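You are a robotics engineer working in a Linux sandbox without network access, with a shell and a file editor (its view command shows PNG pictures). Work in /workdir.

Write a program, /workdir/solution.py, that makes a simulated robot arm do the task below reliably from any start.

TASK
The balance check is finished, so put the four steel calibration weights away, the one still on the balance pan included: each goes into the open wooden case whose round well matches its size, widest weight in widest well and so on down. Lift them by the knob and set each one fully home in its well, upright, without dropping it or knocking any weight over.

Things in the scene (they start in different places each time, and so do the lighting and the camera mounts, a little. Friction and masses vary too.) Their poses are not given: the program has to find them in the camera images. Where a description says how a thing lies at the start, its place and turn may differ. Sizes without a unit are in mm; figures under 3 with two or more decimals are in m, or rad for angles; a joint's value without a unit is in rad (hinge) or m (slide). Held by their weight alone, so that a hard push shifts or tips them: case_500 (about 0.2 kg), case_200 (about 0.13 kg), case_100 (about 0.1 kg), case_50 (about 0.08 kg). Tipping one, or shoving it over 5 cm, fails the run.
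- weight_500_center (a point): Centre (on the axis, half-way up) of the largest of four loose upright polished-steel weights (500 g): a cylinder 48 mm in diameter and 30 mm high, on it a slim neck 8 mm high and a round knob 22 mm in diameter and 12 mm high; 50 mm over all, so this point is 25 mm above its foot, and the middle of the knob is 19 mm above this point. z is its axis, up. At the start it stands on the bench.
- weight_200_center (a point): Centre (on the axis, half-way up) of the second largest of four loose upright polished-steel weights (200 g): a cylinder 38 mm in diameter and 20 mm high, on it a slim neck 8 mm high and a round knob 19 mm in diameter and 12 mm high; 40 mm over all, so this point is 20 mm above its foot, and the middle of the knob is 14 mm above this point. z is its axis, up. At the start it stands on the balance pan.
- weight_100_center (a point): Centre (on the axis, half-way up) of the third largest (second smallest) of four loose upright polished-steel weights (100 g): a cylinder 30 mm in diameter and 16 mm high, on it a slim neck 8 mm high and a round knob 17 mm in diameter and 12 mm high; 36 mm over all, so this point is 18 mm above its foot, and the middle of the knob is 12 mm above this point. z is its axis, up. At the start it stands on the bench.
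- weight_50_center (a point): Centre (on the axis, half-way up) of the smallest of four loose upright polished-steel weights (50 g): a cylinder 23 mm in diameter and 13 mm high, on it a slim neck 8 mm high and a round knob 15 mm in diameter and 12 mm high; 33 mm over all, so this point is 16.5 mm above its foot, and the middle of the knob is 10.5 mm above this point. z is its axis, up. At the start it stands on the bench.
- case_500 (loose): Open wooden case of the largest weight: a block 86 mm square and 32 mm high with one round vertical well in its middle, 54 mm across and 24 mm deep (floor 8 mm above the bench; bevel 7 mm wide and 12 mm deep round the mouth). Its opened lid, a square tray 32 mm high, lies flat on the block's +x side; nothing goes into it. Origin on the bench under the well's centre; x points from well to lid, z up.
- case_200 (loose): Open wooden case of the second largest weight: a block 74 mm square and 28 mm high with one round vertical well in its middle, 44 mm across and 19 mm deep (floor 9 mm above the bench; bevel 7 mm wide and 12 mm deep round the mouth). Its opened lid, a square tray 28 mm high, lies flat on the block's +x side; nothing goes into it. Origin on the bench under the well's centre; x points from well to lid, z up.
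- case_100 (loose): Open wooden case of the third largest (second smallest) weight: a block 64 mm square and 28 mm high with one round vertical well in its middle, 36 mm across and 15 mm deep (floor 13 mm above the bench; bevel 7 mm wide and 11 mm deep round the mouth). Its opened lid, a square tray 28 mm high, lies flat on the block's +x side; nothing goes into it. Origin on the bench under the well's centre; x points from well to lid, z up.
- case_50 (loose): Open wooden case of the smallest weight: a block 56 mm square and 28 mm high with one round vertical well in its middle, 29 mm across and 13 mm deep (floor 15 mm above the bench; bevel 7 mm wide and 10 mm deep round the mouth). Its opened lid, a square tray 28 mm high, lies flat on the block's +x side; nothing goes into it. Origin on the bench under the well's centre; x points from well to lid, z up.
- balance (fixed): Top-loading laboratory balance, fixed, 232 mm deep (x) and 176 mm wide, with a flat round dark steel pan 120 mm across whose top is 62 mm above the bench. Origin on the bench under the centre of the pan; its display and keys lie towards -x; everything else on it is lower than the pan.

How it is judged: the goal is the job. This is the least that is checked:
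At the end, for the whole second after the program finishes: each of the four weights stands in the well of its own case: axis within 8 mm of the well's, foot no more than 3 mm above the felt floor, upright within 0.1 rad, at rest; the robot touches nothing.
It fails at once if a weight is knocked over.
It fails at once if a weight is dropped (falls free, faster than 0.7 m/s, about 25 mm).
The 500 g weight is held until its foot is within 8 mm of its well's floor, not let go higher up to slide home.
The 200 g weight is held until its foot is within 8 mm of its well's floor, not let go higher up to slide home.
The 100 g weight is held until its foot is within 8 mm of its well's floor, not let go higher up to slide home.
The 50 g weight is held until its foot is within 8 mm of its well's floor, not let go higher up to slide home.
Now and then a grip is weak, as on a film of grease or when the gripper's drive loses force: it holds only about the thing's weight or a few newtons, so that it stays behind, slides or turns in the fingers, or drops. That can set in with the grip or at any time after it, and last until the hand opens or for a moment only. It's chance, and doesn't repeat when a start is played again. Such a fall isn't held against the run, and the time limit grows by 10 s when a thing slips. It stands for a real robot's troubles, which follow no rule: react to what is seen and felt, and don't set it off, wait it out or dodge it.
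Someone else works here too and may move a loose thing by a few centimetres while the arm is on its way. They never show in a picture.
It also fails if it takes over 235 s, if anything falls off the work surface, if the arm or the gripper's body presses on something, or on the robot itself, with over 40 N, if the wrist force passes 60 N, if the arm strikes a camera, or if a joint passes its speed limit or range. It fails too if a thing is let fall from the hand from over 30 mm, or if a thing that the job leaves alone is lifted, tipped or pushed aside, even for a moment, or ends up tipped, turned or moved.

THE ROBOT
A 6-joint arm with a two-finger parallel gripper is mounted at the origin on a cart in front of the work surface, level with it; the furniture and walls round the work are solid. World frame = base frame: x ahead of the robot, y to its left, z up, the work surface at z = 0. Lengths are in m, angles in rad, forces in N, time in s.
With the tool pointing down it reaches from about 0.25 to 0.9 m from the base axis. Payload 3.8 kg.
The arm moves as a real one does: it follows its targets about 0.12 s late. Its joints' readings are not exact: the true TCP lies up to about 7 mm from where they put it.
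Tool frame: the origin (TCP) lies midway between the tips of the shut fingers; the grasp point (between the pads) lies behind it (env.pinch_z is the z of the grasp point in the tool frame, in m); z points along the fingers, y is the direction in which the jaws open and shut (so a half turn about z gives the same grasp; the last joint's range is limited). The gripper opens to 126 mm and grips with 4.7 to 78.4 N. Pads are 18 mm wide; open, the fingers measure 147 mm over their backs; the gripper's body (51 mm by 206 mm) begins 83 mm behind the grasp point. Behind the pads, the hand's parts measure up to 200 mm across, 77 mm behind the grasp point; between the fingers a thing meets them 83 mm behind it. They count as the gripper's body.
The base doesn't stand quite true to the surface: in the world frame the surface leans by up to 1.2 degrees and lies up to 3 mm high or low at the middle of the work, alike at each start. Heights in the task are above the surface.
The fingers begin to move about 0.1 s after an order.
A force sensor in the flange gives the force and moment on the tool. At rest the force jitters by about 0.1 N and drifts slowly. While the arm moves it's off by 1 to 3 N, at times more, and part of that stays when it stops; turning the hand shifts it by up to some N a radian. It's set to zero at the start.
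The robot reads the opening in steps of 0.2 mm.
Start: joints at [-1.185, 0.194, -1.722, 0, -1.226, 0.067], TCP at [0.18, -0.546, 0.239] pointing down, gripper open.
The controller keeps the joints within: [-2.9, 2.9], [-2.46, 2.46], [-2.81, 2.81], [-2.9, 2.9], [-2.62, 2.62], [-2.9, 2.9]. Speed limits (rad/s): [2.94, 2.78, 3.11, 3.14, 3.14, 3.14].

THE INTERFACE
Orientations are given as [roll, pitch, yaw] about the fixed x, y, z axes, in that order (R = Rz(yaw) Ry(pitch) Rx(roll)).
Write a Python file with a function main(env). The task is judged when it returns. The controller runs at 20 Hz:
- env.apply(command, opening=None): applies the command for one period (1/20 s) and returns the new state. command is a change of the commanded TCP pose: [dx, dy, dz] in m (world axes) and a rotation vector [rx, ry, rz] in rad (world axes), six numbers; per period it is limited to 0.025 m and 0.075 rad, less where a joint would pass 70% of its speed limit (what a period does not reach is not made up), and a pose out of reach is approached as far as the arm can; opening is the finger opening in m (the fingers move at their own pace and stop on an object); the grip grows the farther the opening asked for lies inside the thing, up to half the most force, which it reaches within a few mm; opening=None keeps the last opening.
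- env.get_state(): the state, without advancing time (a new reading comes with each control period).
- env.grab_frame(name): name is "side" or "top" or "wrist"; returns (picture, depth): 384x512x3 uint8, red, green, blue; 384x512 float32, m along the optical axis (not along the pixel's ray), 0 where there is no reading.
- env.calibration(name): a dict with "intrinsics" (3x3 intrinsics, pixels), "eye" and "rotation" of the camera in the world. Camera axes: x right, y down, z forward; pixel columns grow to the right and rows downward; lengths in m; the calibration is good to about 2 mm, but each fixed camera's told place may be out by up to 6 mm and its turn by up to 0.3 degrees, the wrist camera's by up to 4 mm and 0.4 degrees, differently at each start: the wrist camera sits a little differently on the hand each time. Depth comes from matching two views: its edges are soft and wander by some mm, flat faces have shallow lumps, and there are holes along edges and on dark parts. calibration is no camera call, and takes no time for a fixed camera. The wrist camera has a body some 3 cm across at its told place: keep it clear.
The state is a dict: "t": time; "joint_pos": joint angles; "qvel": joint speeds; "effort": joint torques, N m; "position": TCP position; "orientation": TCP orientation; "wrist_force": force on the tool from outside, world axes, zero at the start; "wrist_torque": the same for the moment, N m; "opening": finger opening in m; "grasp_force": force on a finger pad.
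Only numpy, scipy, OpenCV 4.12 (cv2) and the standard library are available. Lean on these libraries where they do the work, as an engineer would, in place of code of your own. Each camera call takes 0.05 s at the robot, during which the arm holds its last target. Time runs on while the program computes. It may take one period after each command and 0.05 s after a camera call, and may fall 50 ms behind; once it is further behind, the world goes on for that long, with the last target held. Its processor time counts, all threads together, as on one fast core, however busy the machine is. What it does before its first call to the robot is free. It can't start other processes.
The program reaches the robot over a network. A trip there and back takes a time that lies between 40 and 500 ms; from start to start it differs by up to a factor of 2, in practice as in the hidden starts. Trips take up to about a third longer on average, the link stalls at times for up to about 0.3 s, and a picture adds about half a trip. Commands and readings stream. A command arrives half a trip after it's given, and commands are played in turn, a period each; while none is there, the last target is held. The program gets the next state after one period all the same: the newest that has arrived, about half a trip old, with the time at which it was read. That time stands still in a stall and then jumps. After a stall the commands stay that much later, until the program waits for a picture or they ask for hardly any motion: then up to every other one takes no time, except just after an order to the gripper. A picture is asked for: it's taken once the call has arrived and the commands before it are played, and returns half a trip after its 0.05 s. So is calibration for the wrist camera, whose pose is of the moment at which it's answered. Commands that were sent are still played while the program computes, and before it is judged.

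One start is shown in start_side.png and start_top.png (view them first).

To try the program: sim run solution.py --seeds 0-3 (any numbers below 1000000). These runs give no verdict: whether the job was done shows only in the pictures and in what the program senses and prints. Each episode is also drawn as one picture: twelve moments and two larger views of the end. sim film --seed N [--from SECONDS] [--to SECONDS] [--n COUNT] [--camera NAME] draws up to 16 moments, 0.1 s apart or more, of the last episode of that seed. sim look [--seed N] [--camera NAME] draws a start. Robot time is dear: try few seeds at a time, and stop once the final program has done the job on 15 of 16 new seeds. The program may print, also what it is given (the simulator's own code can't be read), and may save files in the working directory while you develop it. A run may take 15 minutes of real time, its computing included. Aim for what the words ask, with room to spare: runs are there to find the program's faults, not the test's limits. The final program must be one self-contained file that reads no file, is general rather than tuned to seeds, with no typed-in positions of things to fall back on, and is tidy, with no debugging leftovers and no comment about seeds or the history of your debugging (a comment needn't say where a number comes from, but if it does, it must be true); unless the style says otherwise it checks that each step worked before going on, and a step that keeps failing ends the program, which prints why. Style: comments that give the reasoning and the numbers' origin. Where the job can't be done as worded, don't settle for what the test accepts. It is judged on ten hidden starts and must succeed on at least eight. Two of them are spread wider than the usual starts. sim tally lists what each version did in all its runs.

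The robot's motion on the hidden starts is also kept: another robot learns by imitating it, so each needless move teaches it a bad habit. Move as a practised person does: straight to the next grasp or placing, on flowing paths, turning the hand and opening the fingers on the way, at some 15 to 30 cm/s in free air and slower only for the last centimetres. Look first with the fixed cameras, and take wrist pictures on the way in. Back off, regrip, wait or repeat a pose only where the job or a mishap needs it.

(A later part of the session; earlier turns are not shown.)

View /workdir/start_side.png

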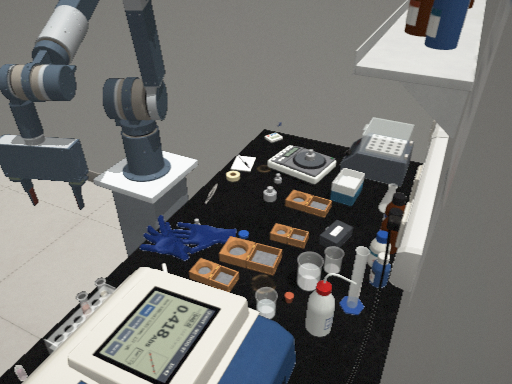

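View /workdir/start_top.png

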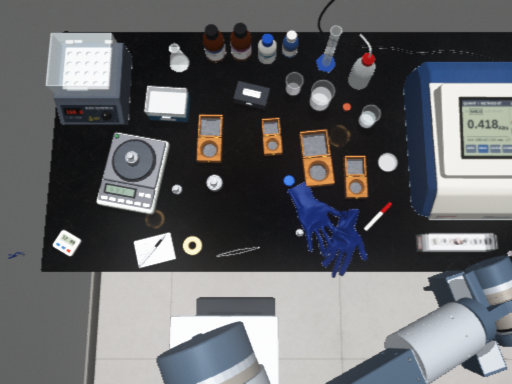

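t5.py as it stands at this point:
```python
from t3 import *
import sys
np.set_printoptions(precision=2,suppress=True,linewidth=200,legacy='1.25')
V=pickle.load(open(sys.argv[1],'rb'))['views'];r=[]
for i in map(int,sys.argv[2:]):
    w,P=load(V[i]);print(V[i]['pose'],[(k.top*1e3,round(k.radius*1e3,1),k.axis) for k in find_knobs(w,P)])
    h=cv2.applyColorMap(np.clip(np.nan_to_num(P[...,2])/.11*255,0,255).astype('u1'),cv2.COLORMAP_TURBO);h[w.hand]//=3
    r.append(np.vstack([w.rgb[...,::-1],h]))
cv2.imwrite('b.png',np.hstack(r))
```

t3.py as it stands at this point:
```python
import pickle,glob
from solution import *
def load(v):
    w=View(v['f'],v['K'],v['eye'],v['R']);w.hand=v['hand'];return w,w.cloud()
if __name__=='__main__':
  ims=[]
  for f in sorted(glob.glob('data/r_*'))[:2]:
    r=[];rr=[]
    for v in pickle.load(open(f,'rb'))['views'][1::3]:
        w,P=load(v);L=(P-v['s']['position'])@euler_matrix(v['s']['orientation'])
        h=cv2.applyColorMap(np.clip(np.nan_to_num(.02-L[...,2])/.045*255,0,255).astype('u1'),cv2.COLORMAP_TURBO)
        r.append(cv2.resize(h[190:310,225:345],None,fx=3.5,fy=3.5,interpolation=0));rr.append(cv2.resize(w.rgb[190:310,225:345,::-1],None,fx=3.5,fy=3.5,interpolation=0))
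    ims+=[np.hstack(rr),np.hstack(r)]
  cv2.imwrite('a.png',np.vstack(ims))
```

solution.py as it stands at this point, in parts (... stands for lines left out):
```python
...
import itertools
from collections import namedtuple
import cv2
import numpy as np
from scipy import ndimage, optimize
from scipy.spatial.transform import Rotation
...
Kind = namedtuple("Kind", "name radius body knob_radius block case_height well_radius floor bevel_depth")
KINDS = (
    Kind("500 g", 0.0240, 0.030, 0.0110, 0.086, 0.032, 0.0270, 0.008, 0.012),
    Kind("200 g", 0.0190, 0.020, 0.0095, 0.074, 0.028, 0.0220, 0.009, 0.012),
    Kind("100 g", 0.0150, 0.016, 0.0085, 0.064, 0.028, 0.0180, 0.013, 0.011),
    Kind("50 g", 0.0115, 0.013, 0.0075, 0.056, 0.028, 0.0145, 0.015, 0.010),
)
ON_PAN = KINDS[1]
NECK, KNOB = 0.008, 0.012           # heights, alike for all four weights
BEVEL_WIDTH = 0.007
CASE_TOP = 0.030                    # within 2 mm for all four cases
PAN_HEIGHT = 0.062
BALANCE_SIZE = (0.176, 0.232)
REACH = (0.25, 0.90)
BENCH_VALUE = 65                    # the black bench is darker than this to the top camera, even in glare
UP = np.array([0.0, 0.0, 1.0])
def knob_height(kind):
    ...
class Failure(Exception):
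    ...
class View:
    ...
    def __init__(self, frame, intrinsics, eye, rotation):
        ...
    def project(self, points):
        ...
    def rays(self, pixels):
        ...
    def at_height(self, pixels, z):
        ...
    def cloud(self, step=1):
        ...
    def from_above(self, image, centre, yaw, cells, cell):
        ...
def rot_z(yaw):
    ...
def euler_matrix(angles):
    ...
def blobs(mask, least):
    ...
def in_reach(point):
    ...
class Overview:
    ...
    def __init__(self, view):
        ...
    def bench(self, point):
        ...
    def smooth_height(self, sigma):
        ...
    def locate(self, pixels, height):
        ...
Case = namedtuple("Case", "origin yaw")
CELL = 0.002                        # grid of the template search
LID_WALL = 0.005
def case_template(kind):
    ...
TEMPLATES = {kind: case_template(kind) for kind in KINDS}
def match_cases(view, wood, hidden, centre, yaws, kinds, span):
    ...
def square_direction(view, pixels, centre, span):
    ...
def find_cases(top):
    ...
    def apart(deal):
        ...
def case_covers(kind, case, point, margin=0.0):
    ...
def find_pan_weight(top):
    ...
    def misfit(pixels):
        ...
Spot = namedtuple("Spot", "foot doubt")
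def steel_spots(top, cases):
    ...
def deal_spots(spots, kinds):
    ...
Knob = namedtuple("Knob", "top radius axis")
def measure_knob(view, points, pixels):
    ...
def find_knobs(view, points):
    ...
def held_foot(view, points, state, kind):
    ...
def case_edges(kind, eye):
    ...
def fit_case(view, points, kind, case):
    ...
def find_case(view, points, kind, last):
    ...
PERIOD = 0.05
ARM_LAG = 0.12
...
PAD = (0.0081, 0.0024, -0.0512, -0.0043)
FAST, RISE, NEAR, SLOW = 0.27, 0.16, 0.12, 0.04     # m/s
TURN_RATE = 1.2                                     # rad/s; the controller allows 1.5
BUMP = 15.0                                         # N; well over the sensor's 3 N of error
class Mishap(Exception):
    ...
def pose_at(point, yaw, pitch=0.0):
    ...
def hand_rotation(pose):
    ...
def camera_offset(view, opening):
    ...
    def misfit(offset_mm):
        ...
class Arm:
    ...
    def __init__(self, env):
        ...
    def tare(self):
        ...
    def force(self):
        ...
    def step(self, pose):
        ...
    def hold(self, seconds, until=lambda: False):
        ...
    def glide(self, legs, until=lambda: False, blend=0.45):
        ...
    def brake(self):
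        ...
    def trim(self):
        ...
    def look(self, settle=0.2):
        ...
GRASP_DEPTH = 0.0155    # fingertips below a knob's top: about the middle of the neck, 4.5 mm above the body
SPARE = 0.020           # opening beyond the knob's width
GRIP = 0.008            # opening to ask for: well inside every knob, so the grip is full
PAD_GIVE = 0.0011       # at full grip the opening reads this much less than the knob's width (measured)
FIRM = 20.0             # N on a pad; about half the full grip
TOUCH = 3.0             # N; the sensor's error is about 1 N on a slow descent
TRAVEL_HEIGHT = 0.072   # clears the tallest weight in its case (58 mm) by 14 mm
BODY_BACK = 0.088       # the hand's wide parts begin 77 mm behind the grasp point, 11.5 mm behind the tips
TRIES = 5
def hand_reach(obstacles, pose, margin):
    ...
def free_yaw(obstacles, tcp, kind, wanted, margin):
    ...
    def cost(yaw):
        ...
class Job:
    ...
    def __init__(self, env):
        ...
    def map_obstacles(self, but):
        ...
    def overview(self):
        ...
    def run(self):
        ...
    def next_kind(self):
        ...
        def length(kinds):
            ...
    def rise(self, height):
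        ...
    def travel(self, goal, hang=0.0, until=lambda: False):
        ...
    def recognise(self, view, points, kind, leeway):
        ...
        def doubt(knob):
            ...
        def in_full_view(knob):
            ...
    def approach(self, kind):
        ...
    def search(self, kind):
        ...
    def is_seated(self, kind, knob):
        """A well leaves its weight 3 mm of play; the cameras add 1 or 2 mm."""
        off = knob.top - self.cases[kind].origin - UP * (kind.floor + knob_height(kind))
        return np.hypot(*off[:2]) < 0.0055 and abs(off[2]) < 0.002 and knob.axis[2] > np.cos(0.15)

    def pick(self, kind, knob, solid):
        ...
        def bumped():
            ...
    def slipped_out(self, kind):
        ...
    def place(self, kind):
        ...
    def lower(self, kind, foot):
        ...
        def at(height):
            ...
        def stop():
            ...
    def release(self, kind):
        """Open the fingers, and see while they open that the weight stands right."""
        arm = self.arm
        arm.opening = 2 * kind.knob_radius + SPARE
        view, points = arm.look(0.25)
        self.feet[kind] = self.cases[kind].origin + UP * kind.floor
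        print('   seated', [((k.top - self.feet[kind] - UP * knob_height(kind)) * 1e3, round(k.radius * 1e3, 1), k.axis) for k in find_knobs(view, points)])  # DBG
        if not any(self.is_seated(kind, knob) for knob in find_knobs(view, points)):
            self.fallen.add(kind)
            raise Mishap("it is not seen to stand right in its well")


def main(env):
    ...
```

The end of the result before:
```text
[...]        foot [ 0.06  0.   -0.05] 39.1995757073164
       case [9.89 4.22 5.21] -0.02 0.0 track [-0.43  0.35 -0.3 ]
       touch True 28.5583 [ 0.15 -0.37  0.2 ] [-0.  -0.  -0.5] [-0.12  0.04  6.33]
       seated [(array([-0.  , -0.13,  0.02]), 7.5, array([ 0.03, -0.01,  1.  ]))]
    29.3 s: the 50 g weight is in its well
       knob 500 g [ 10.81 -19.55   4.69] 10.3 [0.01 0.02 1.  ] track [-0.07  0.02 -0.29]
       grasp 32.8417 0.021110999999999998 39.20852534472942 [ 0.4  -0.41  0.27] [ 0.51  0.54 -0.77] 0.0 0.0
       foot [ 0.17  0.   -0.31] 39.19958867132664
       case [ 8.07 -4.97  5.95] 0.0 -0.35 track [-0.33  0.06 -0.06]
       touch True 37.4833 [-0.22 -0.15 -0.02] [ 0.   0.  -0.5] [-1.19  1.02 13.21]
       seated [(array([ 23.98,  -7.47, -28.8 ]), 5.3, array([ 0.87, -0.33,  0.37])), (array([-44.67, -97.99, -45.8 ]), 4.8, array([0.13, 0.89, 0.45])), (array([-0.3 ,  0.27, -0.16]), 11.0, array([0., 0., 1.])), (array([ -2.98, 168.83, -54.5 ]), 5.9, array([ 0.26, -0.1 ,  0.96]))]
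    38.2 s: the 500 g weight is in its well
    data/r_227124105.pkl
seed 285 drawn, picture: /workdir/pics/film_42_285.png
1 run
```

```bash
cd /workdir; python3 - <<'E'
s=open('solution.py').read()
def rep(a,b):
    global s
    assert s.count(a)==1,(a,s.count(a));s=s.replace(a,b)
rep('''3 mm of play; the cameras add 1 or 2 mm."""''','''3 mm of play, and one caught on the bevel is at least 3 mm high."""''')
rep("abs(off[2]) < 0.002 and","-0.004 < off[2] < 0.0025 and")
rep("""        if not any(self.is_seated(kind, knob) for knob in find_knobs(view, points)):
""","""        # Where a glove covers the knob, the landing that was felt has to do.
        col, row = np.round(view.project(self.feet[kind] + UP * knob_height(kind))).astype(int)
        covered = view.blue[row - 10:row + 11, col - 10:col + 11].mean() > 0.1
        if not covered and not any(self.is_seated(kind, knob) for knob in find_knobs(view, points)):
""")
open('solution.py','w').write(s)
E
cat > inj.txt <<'E'

import random as _r
_done=set();_place=Job.place;_ap=_Rec.apply;_cnt=[None]
def _pl(self,kind):
    if kind not in _done:
        _done.add(kind);d=np.linalg.norm(self.feet[kind]-self.cases[kind].origin)
        _cnt[0]=int(_r.uniform(8,14+d/.27*20));print('INJECT',kind.name,_cnt[0])
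    return _place(self,kind)
Job.place=_pl
def _a(s,c,opening=None):
    if _cnt[0] is not None:
        _cnt[0]-=1
        if _cnt[0]<0:opening=s.log[-1][2]['opening']+.003 if _cnt[0]==-1 else s.log[-1][1]
        if _cnt[0]<-2:_cnt[0]=None
    return _ap(s,c,opening)
_Rec.apply=_a
E
cat solution.py rec.txt inj.txt > devinj.py; sim run devinj.py --seeds 6-7
```

```text
seed 6: ran (22.99 s, 0.12 s of it while the program computed)
  peaks (forces smoothed over 0.04 s; joint_speed as a share of its limit): {'wrist_N': 2.59, 'joint_speed': 0.24}
  printed:
       knob 100 g [ 5.69  0.83 -0.88] 8.5 [ 0.02 -0.    1.  ] track [0. 0. 0.]
       grasp 5.9167 0.015889999999999998 39.20093771070242 [0.98 0.17 0.35] [ 0.53 -0.38 -0.6 ] 0.0 0.0
    INJECT 100 g 24
    8.3 s: 100 g weight: it slipped out of the fingers over its case
       knob 50 g [ 4.99  6.91 -0.23] 7.0 [ 0.02 -0.01  1.  ] track [ 0.07  0.17 -0.09]
       grasp 12.5 0.013847 39.20266181230545 [0.52 0.36 0.19] [ 0.13 -0.06 -0.36] 0.0 0.0
    INJECT 50 g 18
    14.3 s: 50 g weight: it slipped out of the fingers over its case
    Stopped: the 50 g weight is nowhere to be seen standing
    data/r_227168269.pkl
seed 7: ran (52.91 s, 0.07 s of it while the program computed)
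  peaks (forces smoothed over 0.04 s; joint_speed as a share of its limit): {'wrist_N': 9.77, 'joint_speed': 0.39}
  printed:
       knob 500 g [ 3.12  5.77 -8.04] 10.7 [0.02 0.01 1.  ] track [0. 0. 0.]
       grasp 6.7833 0.020884 39.20022804290056 [0.73 0.72 0.17] [ 0.52 -0.67 -1.26] 0.0 0.0
    INJECT 500 g 15
    8.3 s: 500 g weight: it slipped out of the fingers on the way
       knob 500 g [  6.62  14.68 -23.17] 11.0 [0.01 0.02 1.  ] track [ 0.22 -0.03 -0.24]
       grasp 11.5917 0.020884 39.20051258057356 [0.28 0.44 0.26] [ 0.67 -1.73 -2.05] 0.0 0.0
       foot [-0.13  0.    0.15] 39.200007766485214
       case [ 7.66  3.33 -9.22] 0.02 0.0 track [-0.59  0.34  0.1 ]
       touch True 15.5833 [-0.26 -0.19  0.51] [-0.   0.  -0.5] [-1.48 -0.58  6.76]
       seated [(array([-0.23,  0.11, -0.16]), 10.7, array([ 0.01, -0.02,  1.  ]))]
    16.4 s: the 500 g weight is in its well
       knob 200 g [ 0.64  8.7  -8.51] 9.0 [ 0.   -0.01  1.  ] track [-0.07 -0.2   1.1 ]
       grasp 20.3333 0.017932999999999998 39.20071352273226 [0.23 0.27 0.06] [0.45 0.76 0.51] 0.0 0.0
    INJECT 200 g 52
    24.1 s: 200 g weight: it slipped out of the fingers over its case
    27.2 s: 200 g weight: it was not where it was expected
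       knob 200 g [-0.68  1.78 -0.61] 8.6 [0.04 0.05 1.  ] track [ 0.51 -0.08  0.04]
       grasp 30.4333 0.015889999999999998 39.203557558357716 [ 0.39 -0.03  0.06] [-0.43 -0.17 -0.8 ] 0.0 0.0
    INJECT 100 g 14
    32.3 s: 100 g weight: it slipped out of the fingers over its case
    38.1 s: 200 g weight: it was not where it was expected
    45.8 s: 200 g weight: it was not where it was expected
       knob 200 g [  6.63  -9.6  -10.74] 11.0 [0.07 0.   1.  ] track [-0.39 -0.47  0.07]
       grasp 50.9333 0.020203 21.097218397850526 [ 0.85 -0.4   0.29] [ 0.4  -2.57 -0.19] -0.6981317007977318 0.0
    51.3 s: 200 g weight: the fingers did not close firmly on its knob
    Stopped: 5 tries with the 200 g weight failed; the last: the fingers did not close firmly on its knob
    data/r_227194077.pkl
seed 6 drawn, picture: /workdir/pics/film_44_6.png
seed 7 drawn, picture: /workdir/pics/film_44_7.png
2 run
```

```bash
cd /workdir; python3 t5.py data/r_227168269.pkl 1 4 5 6; cp b.png c.png;  python3 t5.py data/r_227194077.pkl 5 6 7 9 10 11
```

View /workdir/c.png

View /workdir/b.png

View /workdir/pics/film_44_7.png

```text
[ 0.64 -0.17  0.1   0.    0.  ] [(array([ 627.17, -159.49,   30.36]), 10.1, array([0.68, 0.11, 0.73]))]
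[0.44 0.07 0.08 0.   0.  ] [(array([476.24,  87.63,  24.84]), 9.9, array([-0.04,  0.08,  1.  ])), (array([467.59, 186.52,  43.75]), 9.0, array([0.1 , 0.97, 0.23]))]
[0.44 0.07 0.17 0.   0.  ] [(array([558.64, -78.56,  52.64]), 6.0, array([-0.11,  0.28,  0.95])), (array([477.42,  87.36,  26.6 ]), 10.1, array([-0.09, -0.01,  1.  ]))]
[ 0.6  -0.34  0.11  0.17  0.  ] [(array([ 527.04, -224.81,   38.34]), 8.3, array([ 0.05, -0.05,  1.  ])), (array([ 523.72, -300.48,   29.48]), 8.1, array([ 0.36, -0.12,  0.92]))]
[ 0.58 -0.32  0.12  0.    0.  ] [(array([ 526.88, -223.78,   38.68]), 8.1, array([ 0.08, -0.06,  0.99])), (array([ 492.76, -324.31,   39.79]), 10.7, array([0.22, 0.06, 0.97]))]
[ 0.58 -0.32  0.21  0.    0.  ] [(array([ 527.8 , -224.79,   39.36]), 7.5, array([ 0.04, -0.06,  1.  ])), (array([ 492.17, -326.16,   41.01]), 11.3, array([0.19, 0.04, 0.98]))]
[ 0.58 -0.2   0.1   0.    0.  ] [(array([562.27, -16.13,  34.42]), 6.3, array([ 0.16, -0.2 ,  0.97])), (array([ 533.26, -166.13,   32.41]), 9.3, array([0.05, 0.26, 0.96])), (array([ 505.17, -323.37,   29.35]), 8.0, array([0.75, 0.16, 0.64]))]
[ 0.5  -0.22  0.1   0.    0.  ] [(array([ 528.25, -169.07,   32.19]), 11.8, array([-0.13,  0.16,  0.98])), (array([ 491.66, -324.75,   40.  ]), 12.3, array([0.14, 0.06, 0.99]))]
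[ 0.5  -0.22  0.19  0.    0.  ] [(array([562.05, -14.05,  34.79]), 6.6, array([-0.01, -0.08,  1.  ])), (array([ 529.88, -169.59,   32.84]), 11.4, array([-0.11,  0.22,  0.97])), (array([ 491.73, -324.84,   41.27]), 11.8, array([0.07, 0.07, 1.  ]))]
Traceback (most recent call last):
  File "/workdir/t5.py", line 6, in <module>
    w,P=load(V[i]);print(V[i]['pose'],[(k.top*1e3,round(k.radius*1e3,1),k.axis) for k in find_knobs(w,P)])
             ~^^^
IndexError: list index out of range
```

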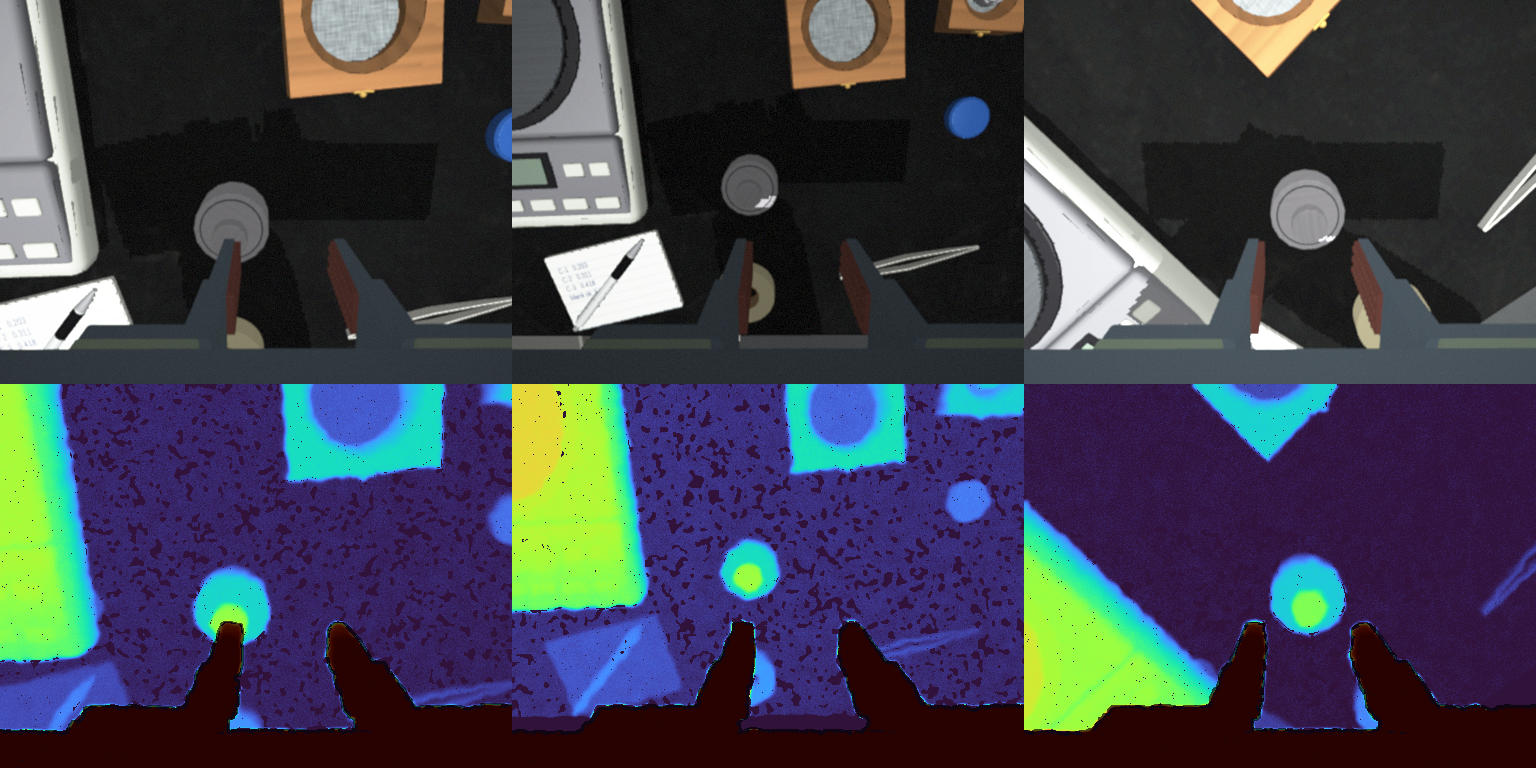

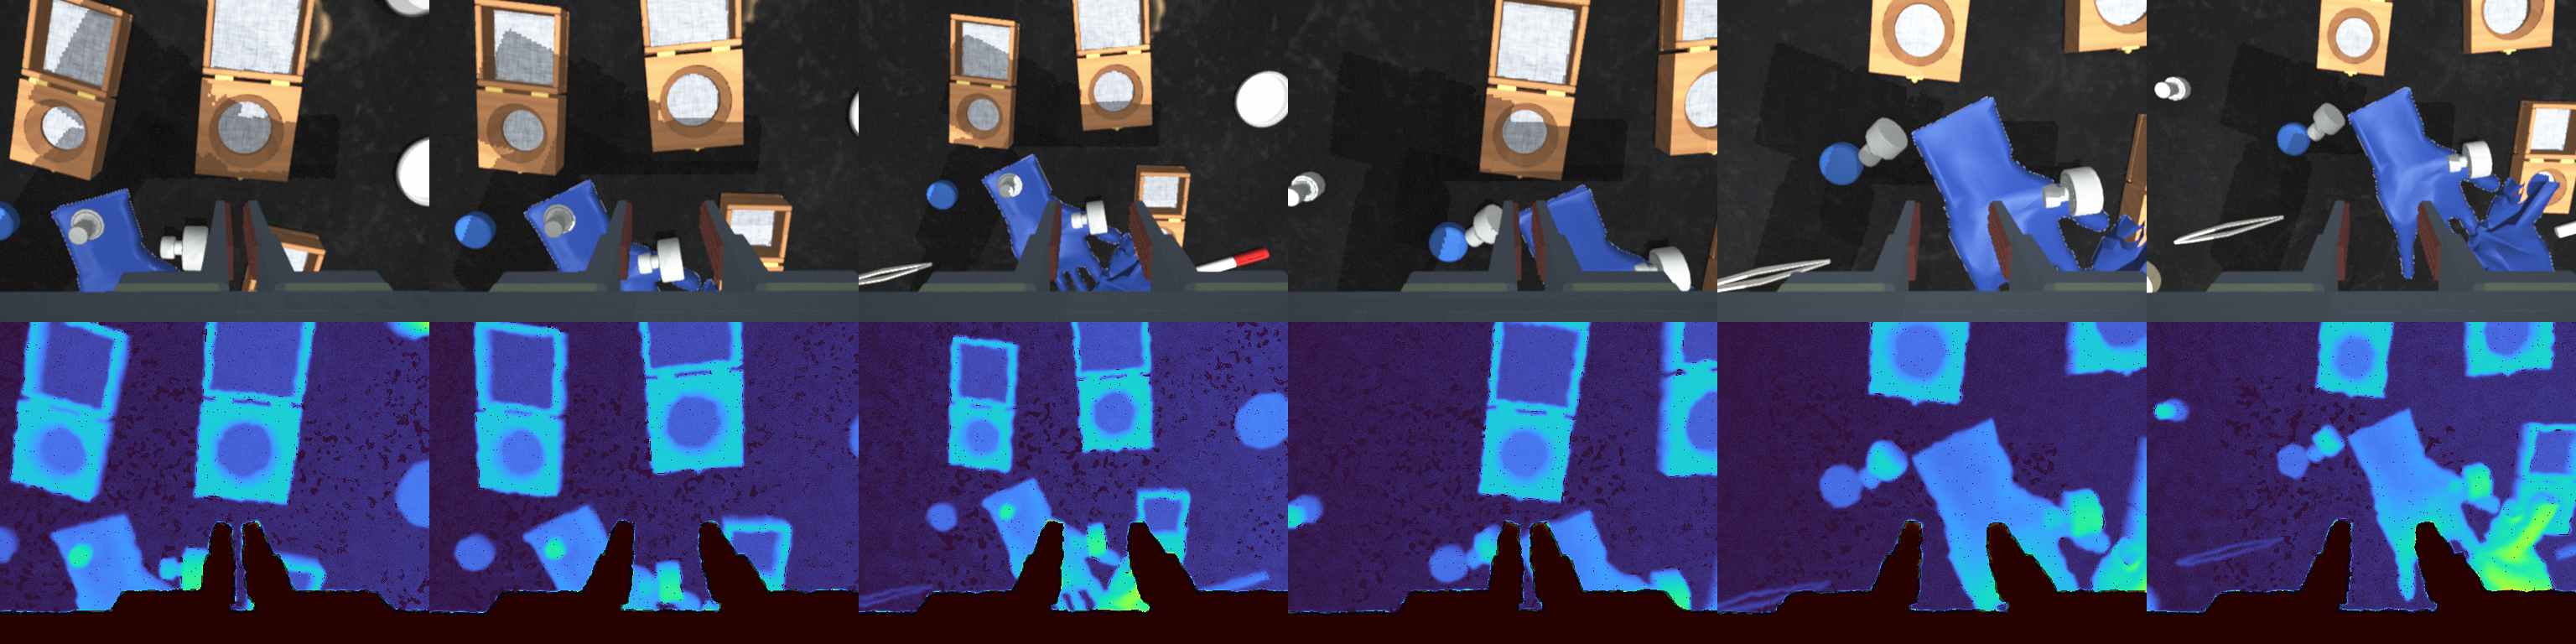

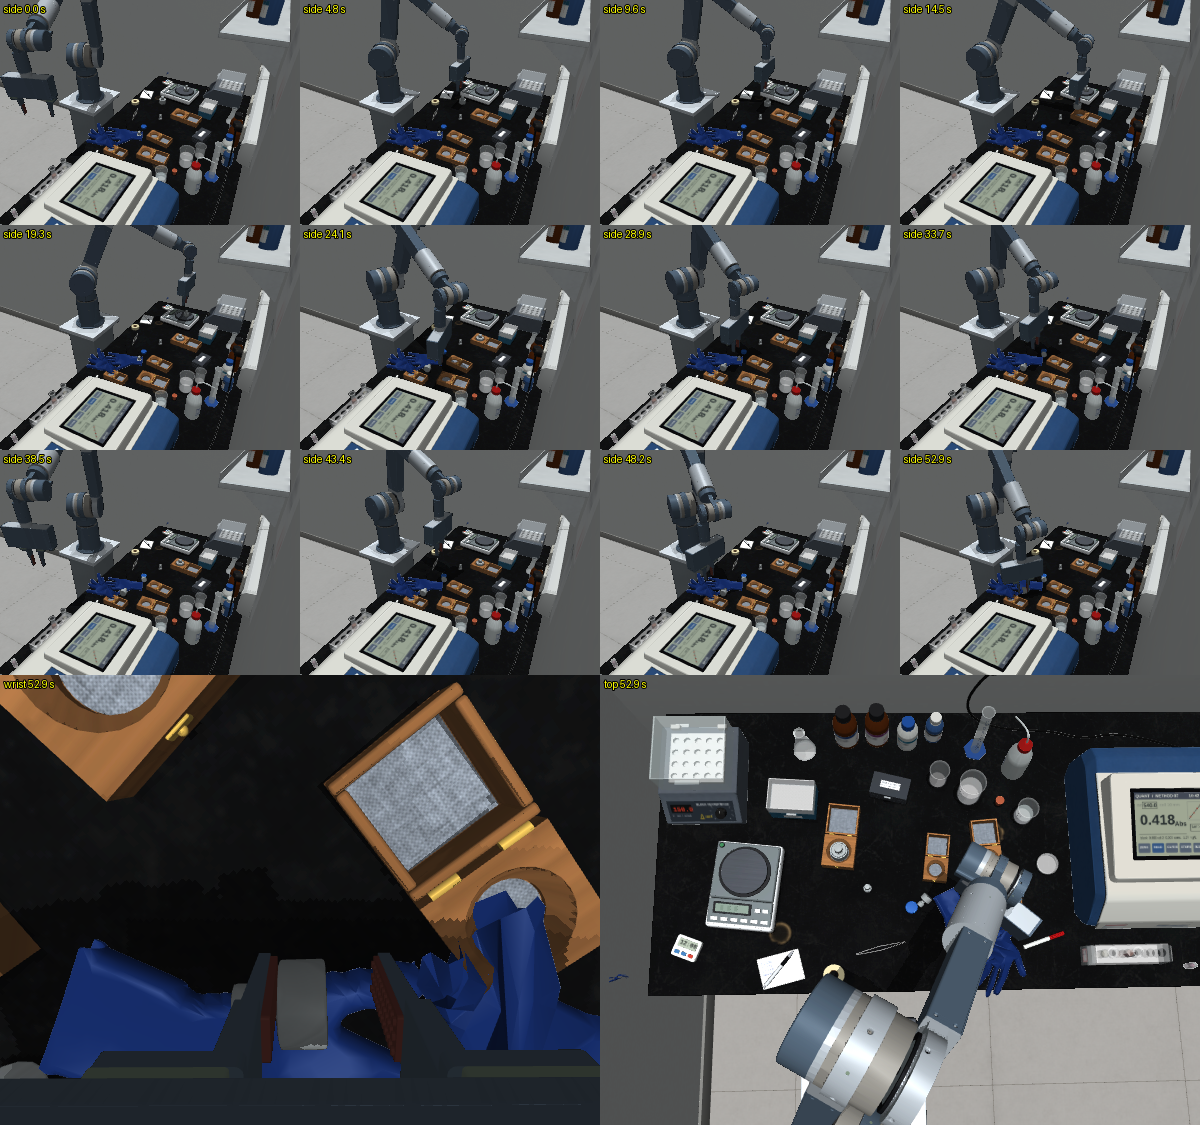

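```bash
cd /workdir; cat > t7.py <<'E'
# where is the far end of the lid?
from t3 import *
for f in sorted(glob.glob('data/r_*'))[:8]:
  for v in pickle.load(open(f,'rb'))['views']:
    s=v['s']
    if s['grasp_force']<20:continue
    k=min(KINDS,key=lambda k:abs(2*k.knob_radius-.0011-s['opening']));w,P=load(v)
    o=s['position']+rot_z(v['pose'][3])@[.028,0,0];o[2]-=.072+knob_height(k)-GRASP_DEPTH
    c=find_case(w,P,k,Case(o,0.))
    if not c: print('none');continue
    xs=np.linspace(-.006,.012,73);pts=np.array([[[1.5*k.block+x,y,k.case_height] for x in xs] for y in np.linspace(-.02,.02,9)])
    px=w.project(c.origin+pts@rot_z(c.yaw).T).astype('f4')
    if px[...,1].min()<0:continue
    pr=cv2.remap(w.rgb[...,0].astype('f4')-w.rgb[...,2],px,None,cv2.INTER_LINEAR).mean(0)
    print(k.name,round(xs[np.argmin(np.diff(pr))]*1e3+.125,1),end='; ')
E
python3 t7.py
```

```text
50 g 2.9; 100 g 2.4;
```

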